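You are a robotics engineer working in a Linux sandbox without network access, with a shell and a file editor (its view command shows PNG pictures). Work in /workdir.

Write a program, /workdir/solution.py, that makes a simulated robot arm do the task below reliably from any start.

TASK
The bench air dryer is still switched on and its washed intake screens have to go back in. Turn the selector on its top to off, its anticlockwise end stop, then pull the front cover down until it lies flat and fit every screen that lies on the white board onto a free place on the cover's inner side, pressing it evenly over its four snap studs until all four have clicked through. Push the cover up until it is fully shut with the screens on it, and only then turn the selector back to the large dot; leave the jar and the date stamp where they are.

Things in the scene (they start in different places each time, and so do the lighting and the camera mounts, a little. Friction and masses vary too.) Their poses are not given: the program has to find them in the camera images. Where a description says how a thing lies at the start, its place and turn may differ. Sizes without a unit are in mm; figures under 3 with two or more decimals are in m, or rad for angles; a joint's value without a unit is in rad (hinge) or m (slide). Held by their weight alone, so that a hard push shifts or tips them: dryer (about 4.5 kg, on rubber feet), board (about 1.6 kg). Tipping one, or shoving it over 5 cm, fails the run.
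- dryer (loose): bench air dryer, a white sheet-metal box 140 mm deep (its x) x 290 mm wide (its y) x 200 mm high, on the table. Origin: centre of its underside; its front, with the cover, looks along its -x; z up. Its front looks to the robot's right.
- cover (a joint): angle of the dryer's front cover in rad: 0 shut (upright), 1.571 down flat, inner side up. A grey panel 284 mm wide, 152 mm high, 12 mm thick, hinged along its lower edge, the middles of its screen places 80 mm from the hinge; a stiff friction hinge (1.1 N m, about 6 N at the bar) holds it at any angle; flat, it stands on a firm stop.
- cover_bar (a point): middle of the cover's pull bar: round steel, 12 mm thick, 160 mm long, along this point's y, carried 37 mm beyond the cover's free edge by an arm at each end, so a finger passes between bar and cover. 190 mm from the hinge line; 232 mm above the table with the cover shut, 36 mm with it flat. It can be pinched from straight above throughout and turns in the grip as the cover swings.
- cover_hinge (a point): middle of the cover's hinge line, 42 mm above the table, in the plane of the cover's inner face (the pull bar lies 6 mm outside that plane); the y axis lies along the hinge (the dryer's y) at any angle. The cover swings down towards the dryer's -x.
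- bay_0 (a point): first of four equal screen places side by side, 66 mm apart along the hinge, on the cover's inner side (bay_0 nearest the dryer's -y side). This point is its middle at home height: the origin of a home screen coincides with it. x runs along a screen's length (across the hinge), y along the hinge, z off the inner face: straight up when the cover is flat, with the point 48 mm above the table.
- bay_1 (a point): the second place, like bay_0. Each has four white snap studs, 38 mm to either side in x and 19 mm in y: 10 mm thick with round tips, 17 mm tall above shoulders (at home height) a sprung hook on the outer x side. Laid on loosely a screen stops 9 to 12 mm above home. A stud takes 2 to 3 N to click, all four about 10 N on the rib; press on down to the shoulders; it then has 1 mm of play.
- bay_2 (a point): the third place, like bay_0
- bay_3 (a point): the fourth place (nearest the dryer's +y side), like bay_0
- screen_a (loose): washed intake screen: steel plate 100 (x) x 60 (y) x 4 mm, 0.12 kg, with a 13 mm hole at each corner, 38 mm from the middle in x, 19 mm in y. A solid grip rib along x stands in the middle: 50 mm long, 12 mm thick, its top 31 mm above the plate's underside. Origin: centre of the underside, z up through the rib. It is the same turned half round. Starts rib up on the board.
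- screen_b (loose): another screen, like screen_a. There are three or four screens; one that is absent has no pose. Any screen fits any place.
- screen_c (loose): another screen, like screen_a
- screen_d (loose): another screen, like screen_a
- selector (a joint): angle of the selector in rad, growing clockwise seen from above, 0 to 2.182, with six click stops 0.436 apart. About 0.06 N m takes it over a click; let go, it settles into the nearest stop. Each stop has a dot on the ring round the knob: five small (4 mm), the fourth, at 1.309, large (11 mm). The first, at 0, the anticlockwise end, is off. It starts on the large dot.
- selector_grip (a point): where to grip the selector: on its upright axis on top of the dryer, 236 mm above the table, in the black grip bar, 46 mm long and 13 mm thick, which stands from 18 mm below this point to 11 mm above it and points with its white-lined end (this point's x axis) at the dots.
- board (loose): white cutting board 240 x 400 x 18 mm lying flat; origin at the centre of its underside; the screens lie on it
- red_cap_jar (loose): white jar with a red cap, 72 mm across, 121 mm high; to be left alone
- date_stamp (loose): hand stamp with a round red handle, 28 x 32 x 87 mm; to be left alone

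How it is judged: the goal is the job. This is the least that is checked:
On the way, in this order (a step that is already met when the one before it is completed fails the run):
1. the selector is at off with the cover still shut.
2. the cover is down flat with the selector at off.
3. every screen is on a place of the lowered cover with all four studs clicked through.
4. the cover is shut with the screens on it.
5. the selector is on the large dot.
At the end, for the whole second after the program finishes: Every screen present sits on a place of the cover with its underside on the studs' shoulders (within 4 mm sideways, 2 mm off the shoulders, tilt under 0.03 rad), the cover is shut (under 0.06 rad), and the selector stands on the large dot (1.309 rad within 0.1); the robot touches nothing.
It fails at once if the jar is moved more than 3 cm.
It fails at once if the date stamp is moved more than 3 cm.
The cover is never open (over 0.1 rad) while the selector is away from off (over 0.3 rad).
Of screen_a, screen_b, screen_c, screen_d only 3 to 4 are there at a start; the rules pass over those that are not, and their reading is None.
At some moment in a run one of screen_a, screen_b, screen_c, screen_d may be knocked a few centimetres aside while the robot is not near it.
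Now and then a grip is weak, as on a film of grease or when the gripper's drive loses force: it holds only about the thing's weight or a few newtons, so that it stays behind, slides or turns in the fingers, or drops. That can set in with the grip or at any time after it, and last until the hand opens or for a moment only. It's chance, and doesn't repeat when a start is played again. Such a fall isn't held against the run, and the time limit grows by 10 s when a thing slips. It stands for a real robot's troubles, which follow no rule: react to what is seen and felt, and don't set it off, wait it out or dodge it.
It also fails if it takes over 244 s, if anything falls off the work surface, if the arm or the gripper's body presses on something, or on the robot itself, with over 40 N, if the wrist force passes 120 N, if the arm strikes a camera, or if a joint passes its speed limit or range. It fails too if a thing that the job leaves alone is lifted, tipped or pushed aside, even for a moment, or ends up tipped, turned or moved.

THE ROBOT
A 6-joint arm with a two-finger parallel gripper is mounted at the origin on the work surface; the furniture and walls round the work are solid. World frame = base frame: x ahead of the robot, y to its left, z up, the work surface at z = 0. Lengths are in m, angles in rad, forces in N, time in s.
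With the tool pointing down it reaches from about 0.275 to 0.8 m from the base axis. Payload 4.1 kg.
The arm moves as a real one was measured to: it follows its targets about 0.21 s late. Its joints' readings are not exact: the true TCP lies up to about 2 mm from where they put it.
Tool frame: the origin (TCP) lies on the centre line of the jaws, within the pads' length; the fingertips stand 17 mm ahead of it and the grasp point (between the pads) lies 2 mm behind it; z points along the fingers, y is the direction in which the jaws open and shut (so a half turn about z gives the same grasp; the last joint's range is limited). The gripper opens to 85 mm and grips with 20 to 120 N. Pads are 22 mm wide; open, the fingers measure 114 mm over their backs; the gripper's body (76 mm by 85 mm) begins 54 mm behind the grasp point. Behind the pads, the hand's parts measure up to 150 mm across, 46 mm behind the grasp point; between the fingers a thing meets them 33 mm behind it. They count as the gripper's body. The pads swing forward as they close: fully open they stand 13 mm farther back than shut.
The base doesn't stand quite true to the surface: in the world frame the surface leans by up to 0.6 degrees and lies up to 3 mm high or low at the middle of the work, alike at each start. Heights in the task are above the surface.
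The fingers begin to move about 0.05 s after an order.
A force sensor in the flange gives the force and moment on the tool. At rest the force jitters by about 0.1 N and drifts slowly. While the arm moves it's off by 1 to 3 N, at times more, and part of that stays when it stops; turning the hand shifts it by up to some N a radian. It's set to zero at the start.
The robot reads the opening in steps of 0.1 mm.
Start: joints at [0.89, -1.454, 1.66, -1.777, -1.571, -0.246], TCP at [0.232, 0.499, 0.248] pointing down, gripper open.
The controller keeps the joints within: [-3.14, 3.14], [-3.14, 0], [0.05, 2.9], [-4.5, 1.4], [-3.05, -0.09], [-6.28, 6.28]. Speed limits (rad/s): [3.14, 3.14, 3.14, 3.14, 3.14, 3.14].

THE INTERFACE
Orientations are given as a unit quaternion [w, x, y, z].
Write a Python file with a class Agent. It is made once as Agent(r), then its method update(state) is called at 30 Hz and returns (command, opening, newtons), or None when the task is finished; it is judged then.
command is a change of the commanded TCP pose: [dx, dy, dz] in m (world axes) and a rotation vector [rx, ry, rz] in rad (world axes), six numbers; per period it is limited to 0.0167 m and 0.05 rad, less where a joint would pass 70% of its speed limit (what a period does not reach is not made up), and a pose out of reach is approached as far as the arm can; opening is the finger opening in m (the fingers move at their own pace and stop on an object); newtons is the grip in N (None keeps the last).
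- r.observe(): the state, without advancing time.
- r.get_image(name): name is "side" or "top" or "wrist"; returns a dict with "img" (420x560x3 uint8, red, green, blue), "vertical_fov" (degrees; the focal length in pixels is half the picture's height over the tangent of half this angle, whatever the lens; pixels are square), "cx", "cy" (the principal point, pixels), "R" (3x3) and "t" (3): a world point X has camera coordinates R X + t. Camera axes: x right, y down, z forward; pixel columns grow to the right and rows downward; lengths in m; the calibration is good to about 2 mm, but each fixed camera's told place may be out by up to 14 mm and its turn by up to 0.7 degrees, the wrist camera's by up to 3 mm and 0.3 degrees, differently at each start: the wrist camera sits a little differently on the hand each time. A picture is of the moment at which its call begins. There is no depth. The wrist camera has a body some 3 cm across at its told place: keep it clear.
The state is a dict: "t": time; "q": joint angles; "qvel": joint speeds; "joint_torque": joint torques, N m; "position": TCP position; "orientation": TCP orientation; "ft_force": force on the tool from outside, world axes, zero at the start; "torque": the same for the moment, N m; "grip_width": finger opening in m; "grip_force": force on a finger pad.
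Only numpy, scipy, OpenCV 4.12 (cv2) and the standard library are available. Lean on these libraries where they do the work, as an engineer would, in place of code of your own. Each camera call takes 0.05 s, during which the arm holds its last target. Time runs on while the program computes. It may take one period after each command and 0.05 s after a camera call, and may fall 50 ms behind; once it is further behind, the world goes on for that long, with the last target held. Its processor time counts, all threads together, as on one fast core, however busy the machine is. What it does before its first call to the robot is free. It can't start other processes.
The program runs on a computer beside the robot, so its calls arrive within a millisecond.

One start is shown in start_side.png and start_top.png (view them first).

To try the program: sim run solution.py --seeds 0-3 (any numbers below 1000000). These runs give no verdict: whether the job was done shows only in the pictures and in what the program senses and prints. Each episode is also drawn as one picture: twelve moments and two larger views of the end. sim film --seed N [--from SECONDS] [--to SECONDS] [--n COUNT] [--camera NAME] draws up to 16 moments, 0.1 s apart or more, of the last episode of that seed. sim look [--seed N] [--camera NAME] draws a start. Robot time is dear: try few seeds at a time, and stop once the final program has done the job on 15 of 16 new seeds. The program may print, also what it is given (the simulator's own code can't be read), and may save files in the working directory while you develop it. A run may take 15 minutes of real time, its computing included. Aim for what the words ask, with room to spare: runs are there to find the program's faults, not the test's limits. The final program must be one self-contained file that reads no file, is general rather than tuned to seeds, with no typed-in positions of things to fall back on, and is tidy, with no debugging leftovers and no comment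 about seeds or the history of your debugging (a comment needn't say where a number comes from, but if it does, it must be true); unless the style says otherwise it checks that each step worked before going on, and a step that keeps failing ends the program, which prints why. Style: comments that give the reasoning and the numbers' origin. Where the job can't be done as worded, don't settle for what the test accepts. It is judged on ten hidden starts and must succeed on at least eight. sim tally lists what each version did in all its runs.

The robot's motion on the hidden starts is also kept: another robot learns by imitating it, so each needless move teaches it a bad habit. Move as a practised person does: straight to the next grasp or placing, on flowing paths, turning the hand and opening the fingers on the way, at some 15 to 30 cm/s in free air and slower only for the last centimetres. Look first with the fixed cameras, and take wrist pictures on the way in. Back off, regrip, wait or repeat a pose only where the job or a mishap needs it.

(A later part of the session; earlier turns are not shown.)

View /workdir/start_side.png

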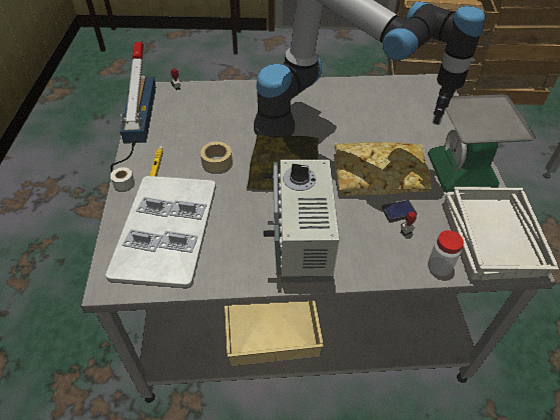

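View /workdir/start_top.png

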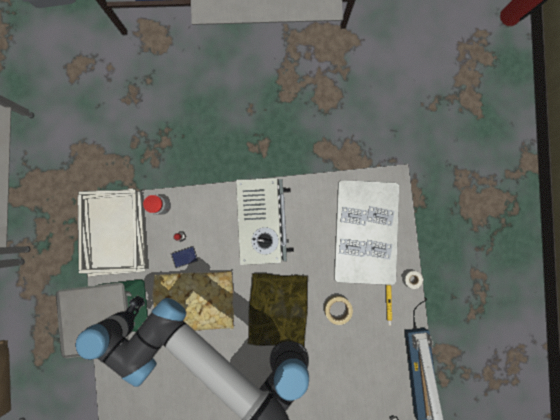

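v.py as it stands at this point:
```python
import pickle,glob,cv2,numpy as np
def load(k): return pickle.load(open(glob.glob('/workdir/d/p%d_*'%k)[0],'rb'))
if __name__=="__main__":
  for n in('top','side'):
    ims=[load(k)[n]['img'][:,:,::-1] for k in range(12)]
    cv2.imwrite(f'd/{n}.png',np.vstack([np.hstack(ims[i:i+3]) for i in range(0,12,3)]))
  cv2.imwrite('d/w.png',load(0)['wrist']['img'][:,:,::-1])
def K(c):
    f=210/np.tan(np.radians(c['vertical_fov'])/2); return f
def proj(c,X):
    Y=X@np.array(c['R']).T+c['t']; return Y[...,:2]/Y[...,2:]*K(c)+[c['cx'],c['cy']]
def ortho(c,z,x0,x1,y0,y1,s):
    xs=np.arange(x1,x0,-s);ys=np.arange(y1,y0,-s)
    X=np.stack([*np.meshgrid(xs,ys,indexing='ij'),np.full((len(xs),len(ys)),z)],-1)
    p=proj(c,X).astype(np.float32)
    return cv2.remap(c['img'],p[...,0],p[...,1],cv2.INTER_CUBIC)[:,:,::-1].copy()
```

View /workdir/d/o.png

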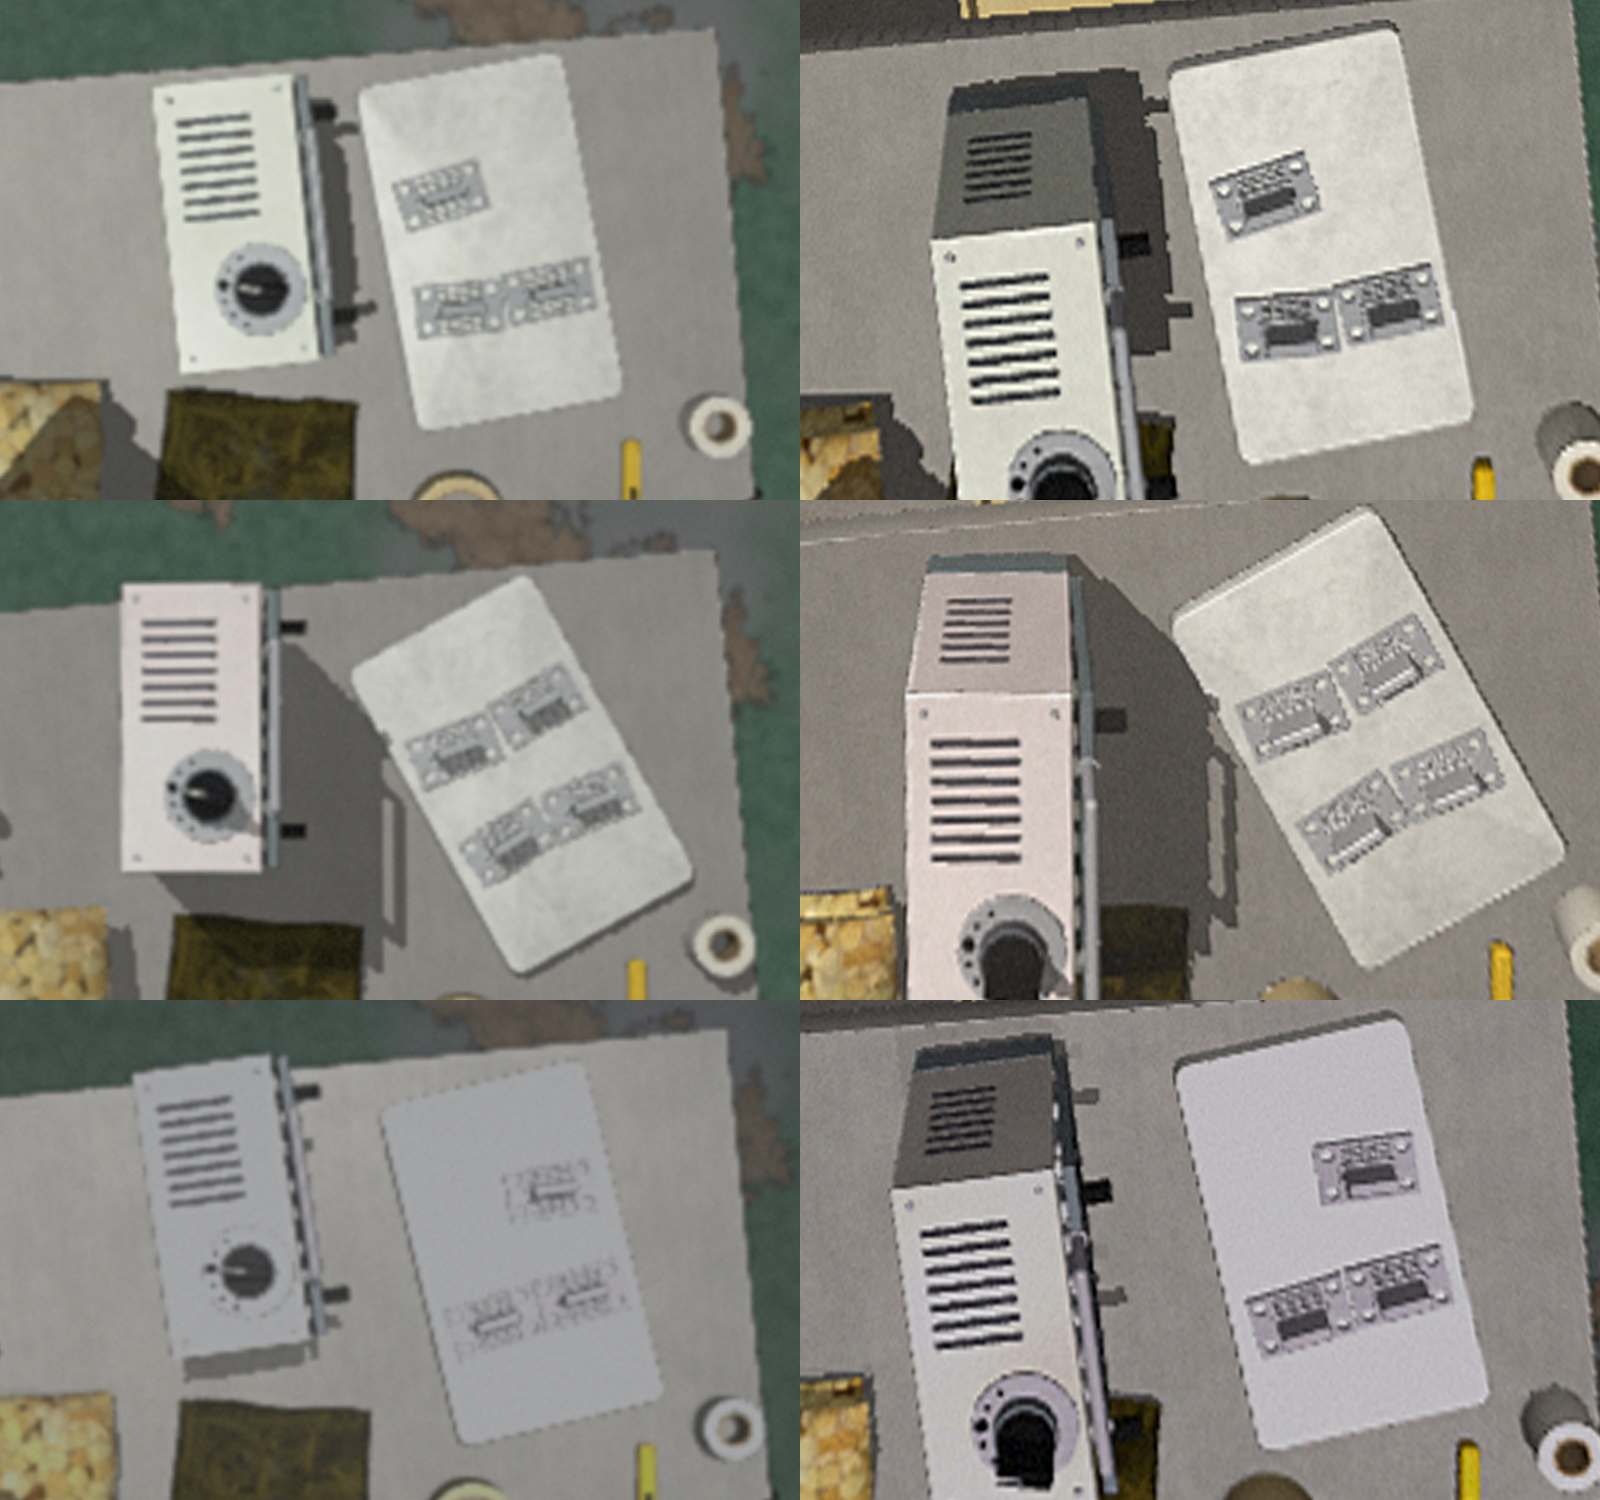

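```bash
cd /workdir; cat > base.txt <<'E'
import pickle,os,time,numpy as np
from scipy.spatial.transform import Rotation as Rot
DT=1/30; LEV=0.2
def down(y): return Rot.from_euler('z',y)*Rot.from_euler('x',np.pi)
def rot(st): return Rot.from_quat(st['orientation'],scalar_first=True)
class Base:
    def __init__(s,r):
        s.r=r; s.g=s.job(); s.cmd=None; s.v=np.zeros(4); s.op=.085; s.N=40; s.log=[]; s.ims={}
    def update(s,st):
        s.st=st
        if s.cmd is None:
            M=rot(st).as_matrix(); s.cmd=np.r_[st['position'],np.arctan2(M[1,0],M[0,0])]
        old=s.cmd.copy()
        try: next(s.g)
        except StopIteration:
            pickle.dump((s.log,s.ims),open('/workdir/d/%s.pkl'%s.name,'wb')); return None
        d=s.cmd-old; s.log.append((st,s.cmd.copy(),s.op))
        return [d[0],d[1],d[2],0,0,d[3]],s.op,s.N
    def move(s,g,v=.25,blend=0,a=.8,stop=None):
        W=np.array([1,1,1,LEV])
        while True:
            e=(np.array(g)-s.cmd)*W; d=np.linalg.norm(e)
            if d<=blend and blend>0: return
            if d<3e-4 and np.linalg.norm(s.v)<.03: s.cmd=np.array(g,float); s.v[:]=0; yield; return
            w=e/max(d,1e-9)*min(v,np.sqrt(2*a*.7*d),d/DT*.6)
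            dv=w-s.v; n=np.linalg.norm(dv); s.v+=dv*min(1,a*DT/max(n,1e-9))
            s.cmd=s.cmd+s.v/W*DT; yield
            if stop and stop(): s.v[:]=0; return
    def wait(s,t):
        for _ in range(int(t*30)): yield
    def snap(s,k,n='wrist'):
        st=s.r.observe(); c=s.r.get_image(n); c['st']=st; s.ims[k]=c
E
cat base.txt > e1.py; cat >> e1.py <<'E'
class Agent(Base):
    name='e1'
    def job(s):
        a=-np.pi/2+.1
        yield from s.move([.3,.4,.36,.8],blend=.06)
        for k,g in enumerate([[.46,.04,.40,a],[.46,.04,.30,a],[.56,.04,.33,a],[.52,0,.33,.1],[.52,0,.27,.1],[.52,-.16,.3,a],[.46,-.2,.16,a],[.44,-.16,.1,a],[.44,-.25,.1,a]]):
            yield from s.move(g); s.snap('m%d'%k); yield from s.wait(.7); s.snap(k)
        s.op=0; yield from s.wait(1.2); s.snap(9)
        s.op=.03; yield from s.wait(1); s.snap(10)
E
sim run e1.py --seeds 0; cat > show.py <<'E'
import pickle,sys,cv2,numpy as np
log,ims=pickle.load(open('d/%s.pkl'%sys.argv[1],'rb'))[:2]
ks=[k for k in ims if len(sys.argv)<3 or str(k) in sys.argv[2].split(',')]
L=[]
for k in ks:
    im=ims[k]['img'][:,:,::-1].copy(); cv2.putText(im,str(k),(5,20),0,.7,(0,255,255),2); L.append(im)
while len(L)%3: L.append(L[0]*0)
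cv2.imwrite('d/s.png',np.vstack([np.hstack(L[i:i+3]) for i in range(0,len(L),3)]))
E
python3 show.py e1 0,1,2,3,4,5,6,7,8,9,10,m5
```

View /workdir/d/s.png

```text
seed 0: ran (22.1 s)
  peaks (forces smoothed over 0.04 s; joint_speed as a share of its limit): {'wrist_N': 0.87, 'joint_speed': 0.41}
seed 0 drawn, picture: /workdir/pics/film_13_0.png
1 run
```

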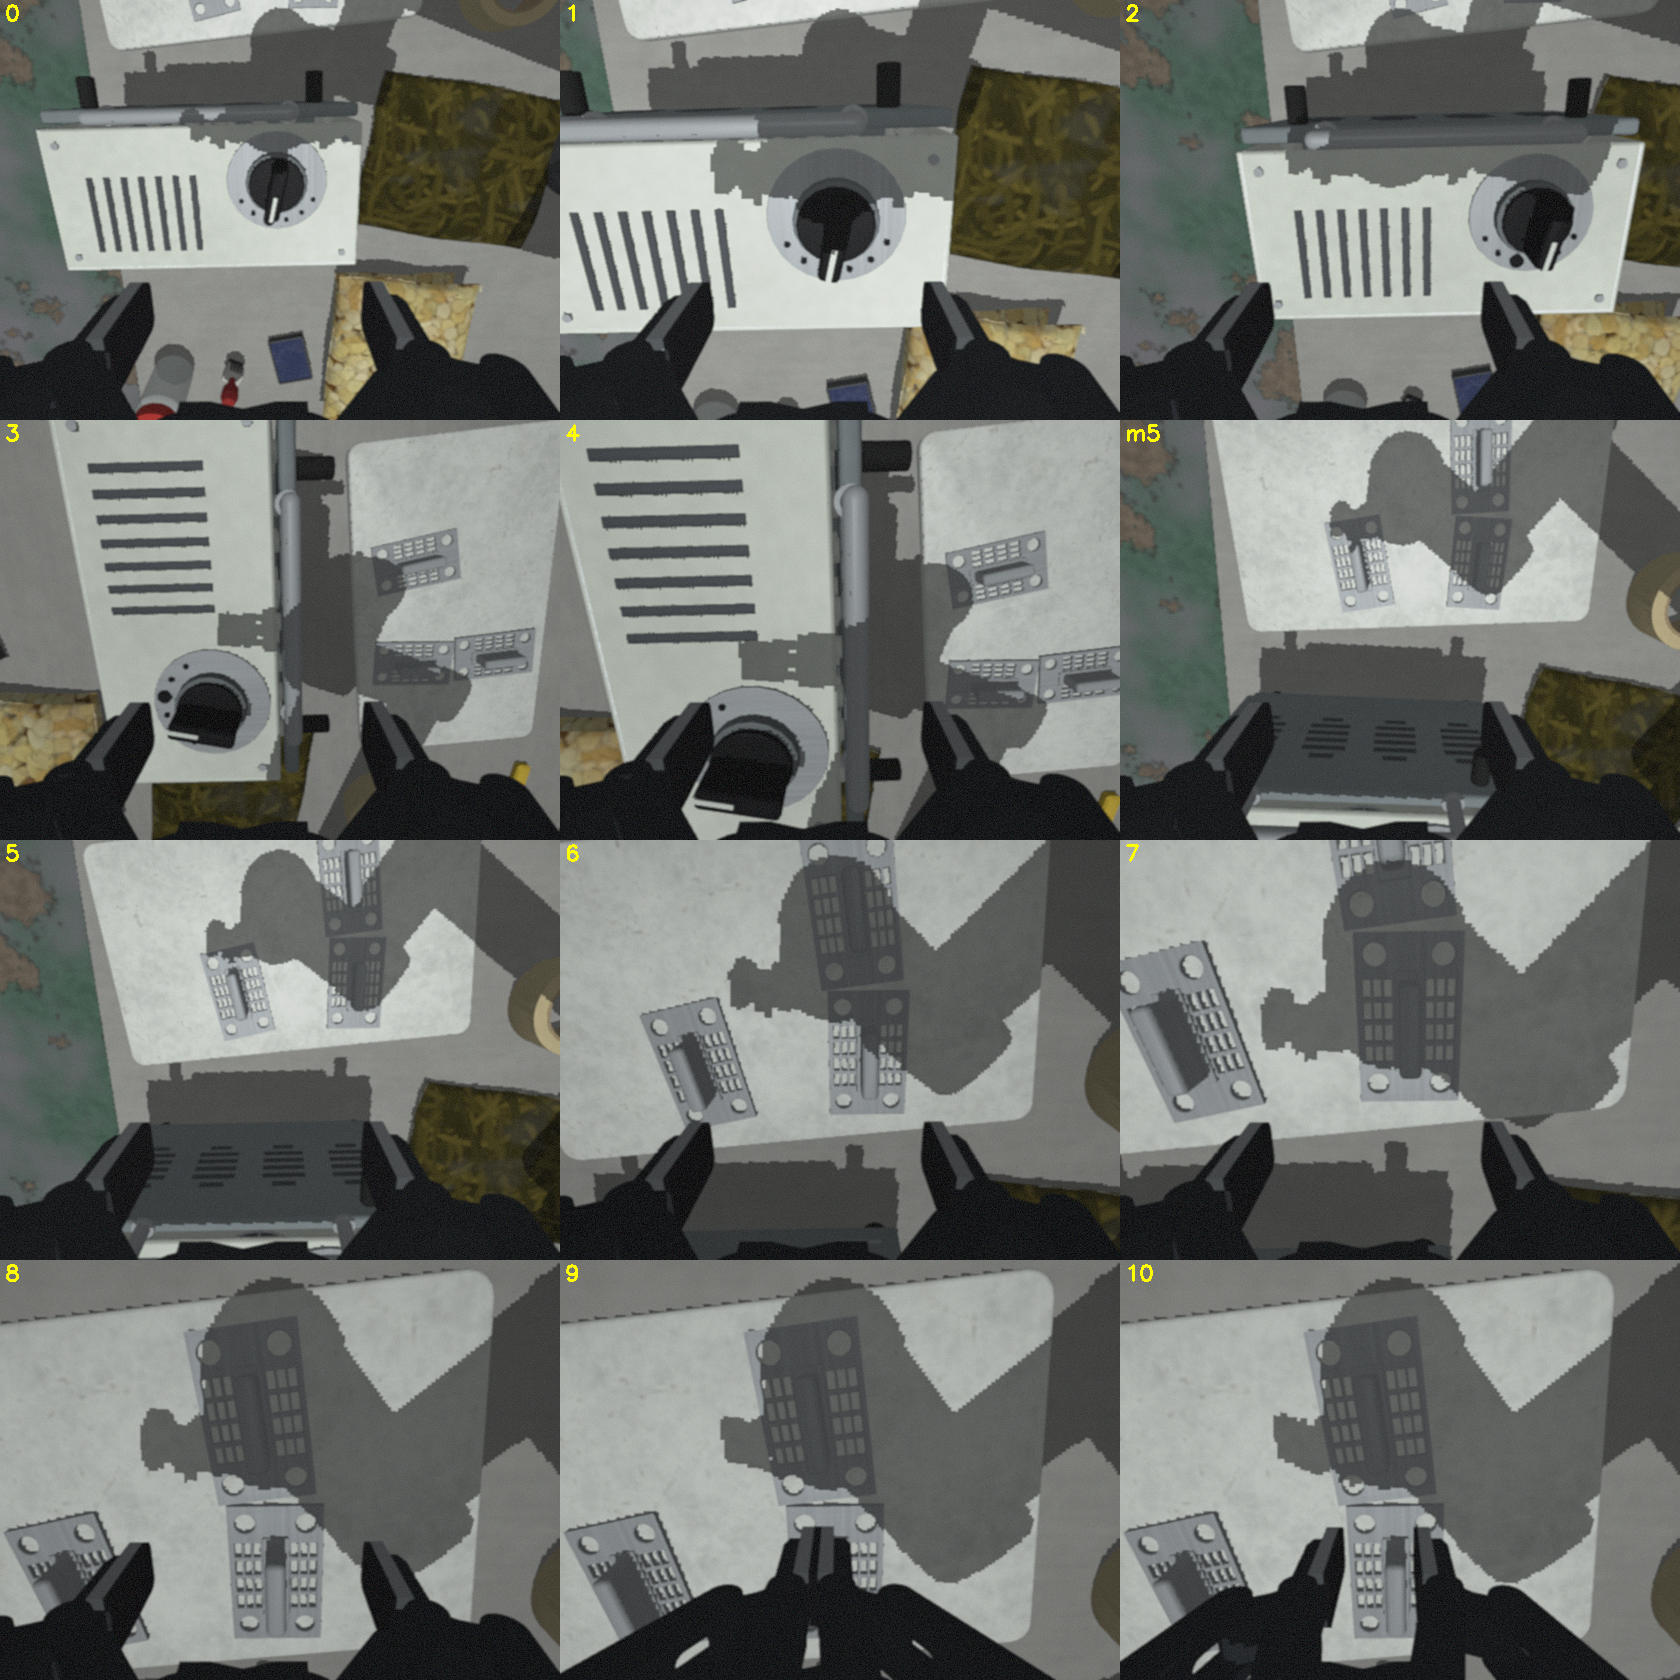

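```bash
cd /workdir; python3 -c "
from v import *
log,ims=pickle.load(open('d/e1.pkl','rb'))
a=[ortho(ims[k],.2,.36,.70,-.04,.16,.0005) for k in (0,1,2,3)]
b=[ortho(ims[k],.022,.36,.70,-.30,-.10,.0005) for k in (5,6,7,8)]
g=lambda x:(255*(x/255.)**.7).astype('uint8')
cv2.imwrite('d/o.png',g(np.vstack([np.hstack(a),np.hstack(b)])))
t=np.array([l[0]['t'] for l in log]);P=np.array([l[0]['position'] for l in log]);C=np.array([l[1] for l in log]);F=np.array([l[0]['ft_force'] for l in log])
for i in range(50,130,2): print(round(t[i],3),np.round(C[i,:3],4),np.round(P[i],4),np.round(F[i],2))
print(np.round(F[::20],1).tolist())
print([round(l[0]['grip_width'],4) for l in log[-68:]])
from scipy.spatial.transform import Rotation as Rot
for k in ims:
  c=ims[k];R=Rot.from_quat(c['st']['orientation'],scalar_first=True).as_matrix()
  print(k,np.round(R.T@(-c['R'].T@c['t']-c['st']['position']),4),np.round(Rot.from_matrix(c['R']@R).as_rotvec(),4))
"
```

View /workdir/d/o.png

```text
1.667 [0.3549 0.2704 0.3632] [0.3391 0.3063 0.3576] [ 8.11 -6.11 -0.12]
1.733 [0.3595 0.2603 0.3648] [0.3436 0.2962 0.3592] [ 8.65 -5.62 -0.35]
1.8 [0.3641 0.2503 0.3664] [0.3482 0.2862 0.3608] [ 7.47 -6.66 -0.49]
1.867 [0.3686 0.2402 0.368 ] [0.3528 0.2762 0.3624] [ 8.73 -7.63 -0.2 ]
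1.933 [0.3732 0.2302 0.3696] [0.3574 0.2661 0.364 ] [ 9.38 -8.04  0.36]
2.0 [0.3778 0.2202 0.3712] [0.362  0.2561 0.3655] [ 8.36 -9.18  0.03]
2.067 [0.3824 0.2101 0.3728] [0.3665 0.2461 0.3671] [  8.67 -10.36  -0.8 ]
2.133 [0.387  0.2001 0.3744] [0.3711 0.236  0.3688] [ 8.19 -9.97  0.32]
2.2 [0.3915 0.19   0.376 ] [0.3757 0.226  0.3704] [  7.09 -11.08  -0.09]
2.267 [0.3961 0.18   0.3776] [0.3803 0.216  0.3719] [  8.08 -11.12   0.6 ]
2.333 [0.4007 0.17   0.3792] [0.3848 0.206  0.3736] [  8.79 -10.71  -0.24]
2.4 [0.4053 0.1599 0.3809] [0.3894 0.1959 0.3752] [  8.2  -12.76  -0.96]
2.467 [0.4099 0.1499 0.3825] [0.394  0.1859 0.3768] [  8.05 -13.06  -0.08]
2.533 [0.4144 0.1399 0.3841] [0.3986 0.1759 0.3784] [  5.36 -14.36   0.32]
2.6 [0.419  0.1298 0.3857] [0.4031 0.1659 0.38  ] [  7.01 -15.52  -0.36]
2.667 [0.4236 0.1198 0.3873] [0.4077 0.1558 0.3816] [  7.07 -15.12  -0.47]
2.733 [0.4282 0.1097 0.3889] [0.4123 0.1458 0.3832] [  7.5  -15.19  -1.61]
2.8 [0.4328 0.0997 0.3905] [0.4169 0.1358 0.3847] [  7.43 -16.58  -1.36]
2.867 [0.4373 0.0897 0.3921] [0.4214 0.1257 0.3864] [  5.98 -17.74   0.18]
2.933 [0.4419 0.0796 0.3937] [0.426  0.1157 0.388 ] [  6.01 -16.8   -0.  ]
3.0 [0.4465 0.0696 0.3953] [0.4306 0.1057 0.3896] [  4.54 -19.76   0.22]
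3.067 [0.4506 0.0606 0.3967] [0.4352 0.0956 0.3912] [  4.58 -17.85   0.13]
3.133 [0.454  0.0531 0.3979] [0.4397 0.0857 0.3928] [  3.86 -18.91  -0.3 ]
3.2 [0.4567 0.0472 0.3988] [0.4441 0.076  0.3943] [  3.16 -19.95  -0.22]
3.267 [0.4586 0.043  0.3995] [0.4481 0.0671 0.3957] [  3.59 -19.77   0.65]
3.333 [0.4598 0.0405 0.3999] [0.4516 0.0593 0.397 ] [  3.16 -20.43  -0.62]
3.4 [0.46 0.04 0.4 ] [0.4545 0.0528 0.3979] [  1.82 -20.66   0.38]
3.517 [0.46 0.04 0.4 ] [0.4577 0.0453 0.3992] [  2.09 -20.07  -0.67]
3.583 [0.46 0.04 0.4 ] [0.4588 0.043  0.3995] [  1.78 -20.61  -0.17]
3.65 [0.46 0.04 0.4 ] [0.4593 0.0416 0.3997] [  1.44 -20.35  -0.54]
3.717 [0.46 0.04 0.4 ] [0.4596 0.0409 0.3998] [  1.4  -20.09  -0.54]
3.783 [0.46 0.04 0.4 ] [0.4598 0.0405 0.3999] [  1.48 -20.67  -0.37]
3.85 [0.46 0.04 0.4 ] [0.4599 0.0403 0.4   ] [  1.4  -20.3   -0.24]
3.917 [0.46 0.04 0.4 ] [0.4599 0.0402 0.4   ] [  1.43 -20.18  -0.66]
3.983 [0.46 0.04 0.4 ] [0.46   0.0401 0.4   ] [  1.45 -20.29  -0.18]
4.05 [0.46 0.04 0.4 ] [0.46 0.04 0.4 ] [  1.36 -20.27  -0.48]
4.117 [0.46 0.04 0.4 ] [0.46 0.04 0.4 ] [  1.44 -20.37  -0.28]
4.183 [0.46   0.04   0.3991] [0.46 0.04 0.4 ] [  1.31 -20.23  -0.49]
4.3 [0.46   0.04   0.3947] [0.46 0.04 0.4 ] [  1.4  -20.08  -0.03]
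4.367 [0.46   0.04   0.3867] [0.46   0.04   0.3996] [  1.14 -20.08  -0.14]
[[0.0, 0.0, 0.0], [1.0, 0.5, 0.1], [4.6, -2.7, -0.5], [8.4, -9.2, 0.0], [7.1, -15.1, -0.5], [3.2, -20.4, -0.6], [1.4, -20.3, -0.5], [0.6, -21.7, 0.3], [1.6, -20.4, 0.2], [0.6, -20.6, 0.0], [0.9, -20.3, -0.1], [1.8, -20.0, -0.3], [8.3, -15.6, -0.1], [7.9, -8.6, 0.6], [8.4, -6.6, -0.2], [7.8, -6.0, -0.9], [7.7, -6.8, 0.4], [8.0, -10.8, -0.4], [5.7, -16.2, -0.3], [1.6, -20.3, 0.1], [1.3, -20.1, 0.9], [1.6, -20.0, -0.1], [1.7, -20.7, 0.5], [2.5, -20.8, 0.4], [1.6, -20.1, 0.0], [2.1, -20.3, -0.7], [2.0, -20.3, -0.1], [1.8, -20.3, -0.2], [1.9, -20.5, 0.4], [1.6, -20.4, 0.2]]
[0.085, 0.085, 0.085, 0.085, 0.0837, 0.0795, 0.075, 0.0705, 0.0658, 0.061, 0.0561, 0.0512, 0.046, 0.0409, 0.0357, 0.0303, 0.0251, 0.0197, 0.0144, 0.0093, 0.0042, 0.0006, 0.0, 0.0, 0.0, 0.0, 0.0, 0.0, 0.0, 0.0, 0.0, 0.0, 0.0, 0.0, 0.0, 0.0, 0.0, 0.0, 0.0, 0.0, 0.0014, 0.0059, 0.0109, 0.0158, 0.0207, 0.0258, 0.0294, 0.03, 0.03, 0.03, 0.03, 0.03, 0.03, 0.03, 0.03, 0.03, 0.03, 0.03, 0.03, 0.03, 0.03, 0.03, 0.03, 0.03, 0.03, 0.03, 0.03, 0.03]
m0 [ 0.0799  0.0101 -0.1262] [ 0.2495  0.2497 -1.5557]
0 [ 0.0799  0.0101 -0.1262] [ 0.2495  0.2497 -1.5557]
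m1 [ 0.0799  0.0101 -0.1262] [ 0.2495  0.2497 -1.5557]
1 [ 0.0799  0.0101 -0.1262] [ 0.2495  0.2497 -1.5557]
m2 [ 0.0799  0.0101 -0.1262] [ 0.2496  0.2497 -1.5557]
2 [ 0.0799  0.0101 -0.1262] [ 0.2495  0.2497 -1.5557]
m3 [ 0.0799  0.0101 -0.1262] [ 0.2495  0.2497 -1.5557]
3 [ 0.0799  0.0101 -0.1262] [ 0.2495  0.2497 -1.5557]
m4 [ 0.0799  0.0101 -0.1262] [ 0.2495  0.2497 -1.5557]
4 [ 0.0799  0.0101 -0.1262] [ 0.2495  0.2497 -1.5557]
m5 [ 0.0799  0.0101 -0.1262] [ 0.2495  0.2497 -1.5556]
5 [ 0.0799  0.0101 -0.1262] [ 0.2495  0.2497 -1.5557]
m6 [ 0.0799  0.0101 -0.1262] [ 0.2495  0.2497 -1.5557]
6 [ 0.0799  0.0101 -0.1262] [ 0.2495  0.2497 -1.5557]
m7 [ 0.0799  0.0101 -0.1262] [ 0.2495  0.2497 -1.5557]
7 [ 0.0799  0.0101 -0.1262] [ 0.2495  0.2497 -1.5556]
m8 [ 0.0799  0.0101 -0.1262] [ 0.2495  0.2497 -1.5557]
8 [ 0.0799  0.0101 -0.1262] [ 0.2495  0.2497 -1.5557]
9 [ 0.0799  0.0101 -0.1262] [ 0.2495  0.2497 -1.5557]
10 [ 0.0799  0.0101 -0.1262] [ 0.2495  0.2497 -1.5557]
```

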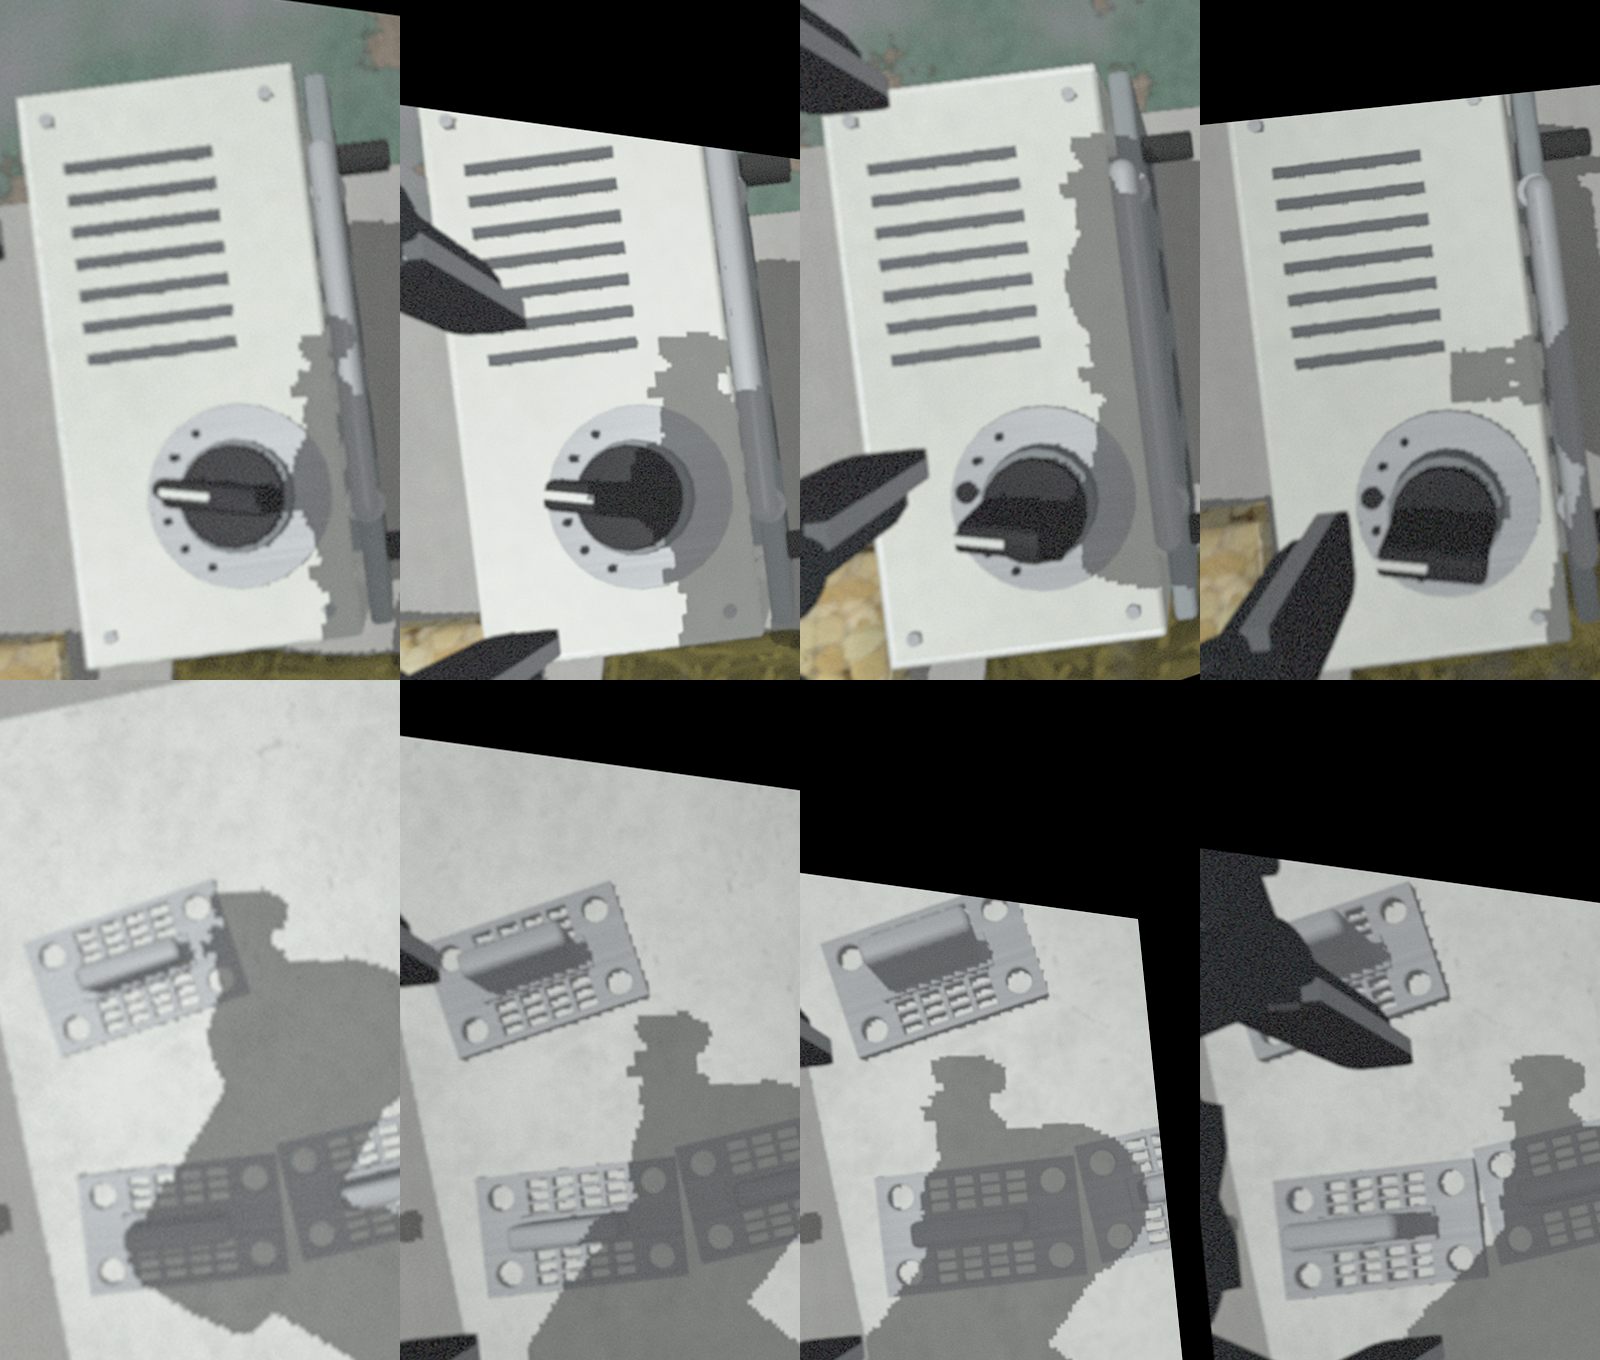

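```bash
cd /workdir; cat >> v.py <<'E'
def local(c,p,z,hx,hy,s,grid=.01):
    xs=np.arange(-hx,hx+1e-9,s);ys=np.arange(hy,-hy-1e-9,-s)
    U,V=np.meshgrid(xs,ys);co,si=np.cos(p[2]),np.sin(p[2])
    X=np.stack([p[0]+co*U-si*V,p[1]+si*U+co*V,np.full(U.shape,z)],-1)
    q=proj(c,X).astype(np.float32)
    im=cv2.remap(c['img'],q[...,0],q[...,1],cv2.INTER_CUBIC)[:,:,::-1].copy()
    im=(255*(im/255.)**.7).astype('uint8')
    if grid:
      for x in np.arange(-30,31)*grid:
        for y in np.arange(-30,31)*grid:
            cv2.circle(im,(int(round((x+hx)/s)),int(round((hy-y)/s))),2 if abs(x*y)<1e-9 else 1,(0,0,255),-1)
    return im
E
python3 -c "
from v import *
log,ims=pickle.load(open('d/e1.pkl','rb'))
S=np.array([(47,121),(264,93),(111,637),(333,610)]);W=np.c_[.70-S[:,1]*.0005,.16-S[:,0]*.0005]
c=W.mean(0);d=W[2]+W[3]-W[0]-W[1];yaw=np.arctan2(d[1],d[0])-np.pi/2;print(c,yaw%(2*np.pi))
a=[local(ims[k],(*c,yaw),.2,.1,.15,.00025) for k in (0,2)]
cv2.imwrite('d/o.png',np.hstack(a))
S=np.array([(1301,1198),(1450,1182),(1310,1274),(1460,1258)])-[1200,680];W=np.c_[.70-S[:,1]*.0005,-.1-S[:,0]*.0005]
c=W.mean(0);d=W[1]+W[3]-W[0]-W[2];yaw=np.arctan2(d[1],d[0]);print(c,yaw)
cv2.imwrite('d/o2.png',np.hstack([local(ims[k],(*c,yaw),.022,.06,.04,.000125) for k in (7,8)]))
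"
```

View /workdir/d/o.png

View /workdir/d/o2.png

```text
[0.517375 0.065625] 1.6988430992581227
[ 0.426    -0.190125] -1.4641787457843243
```

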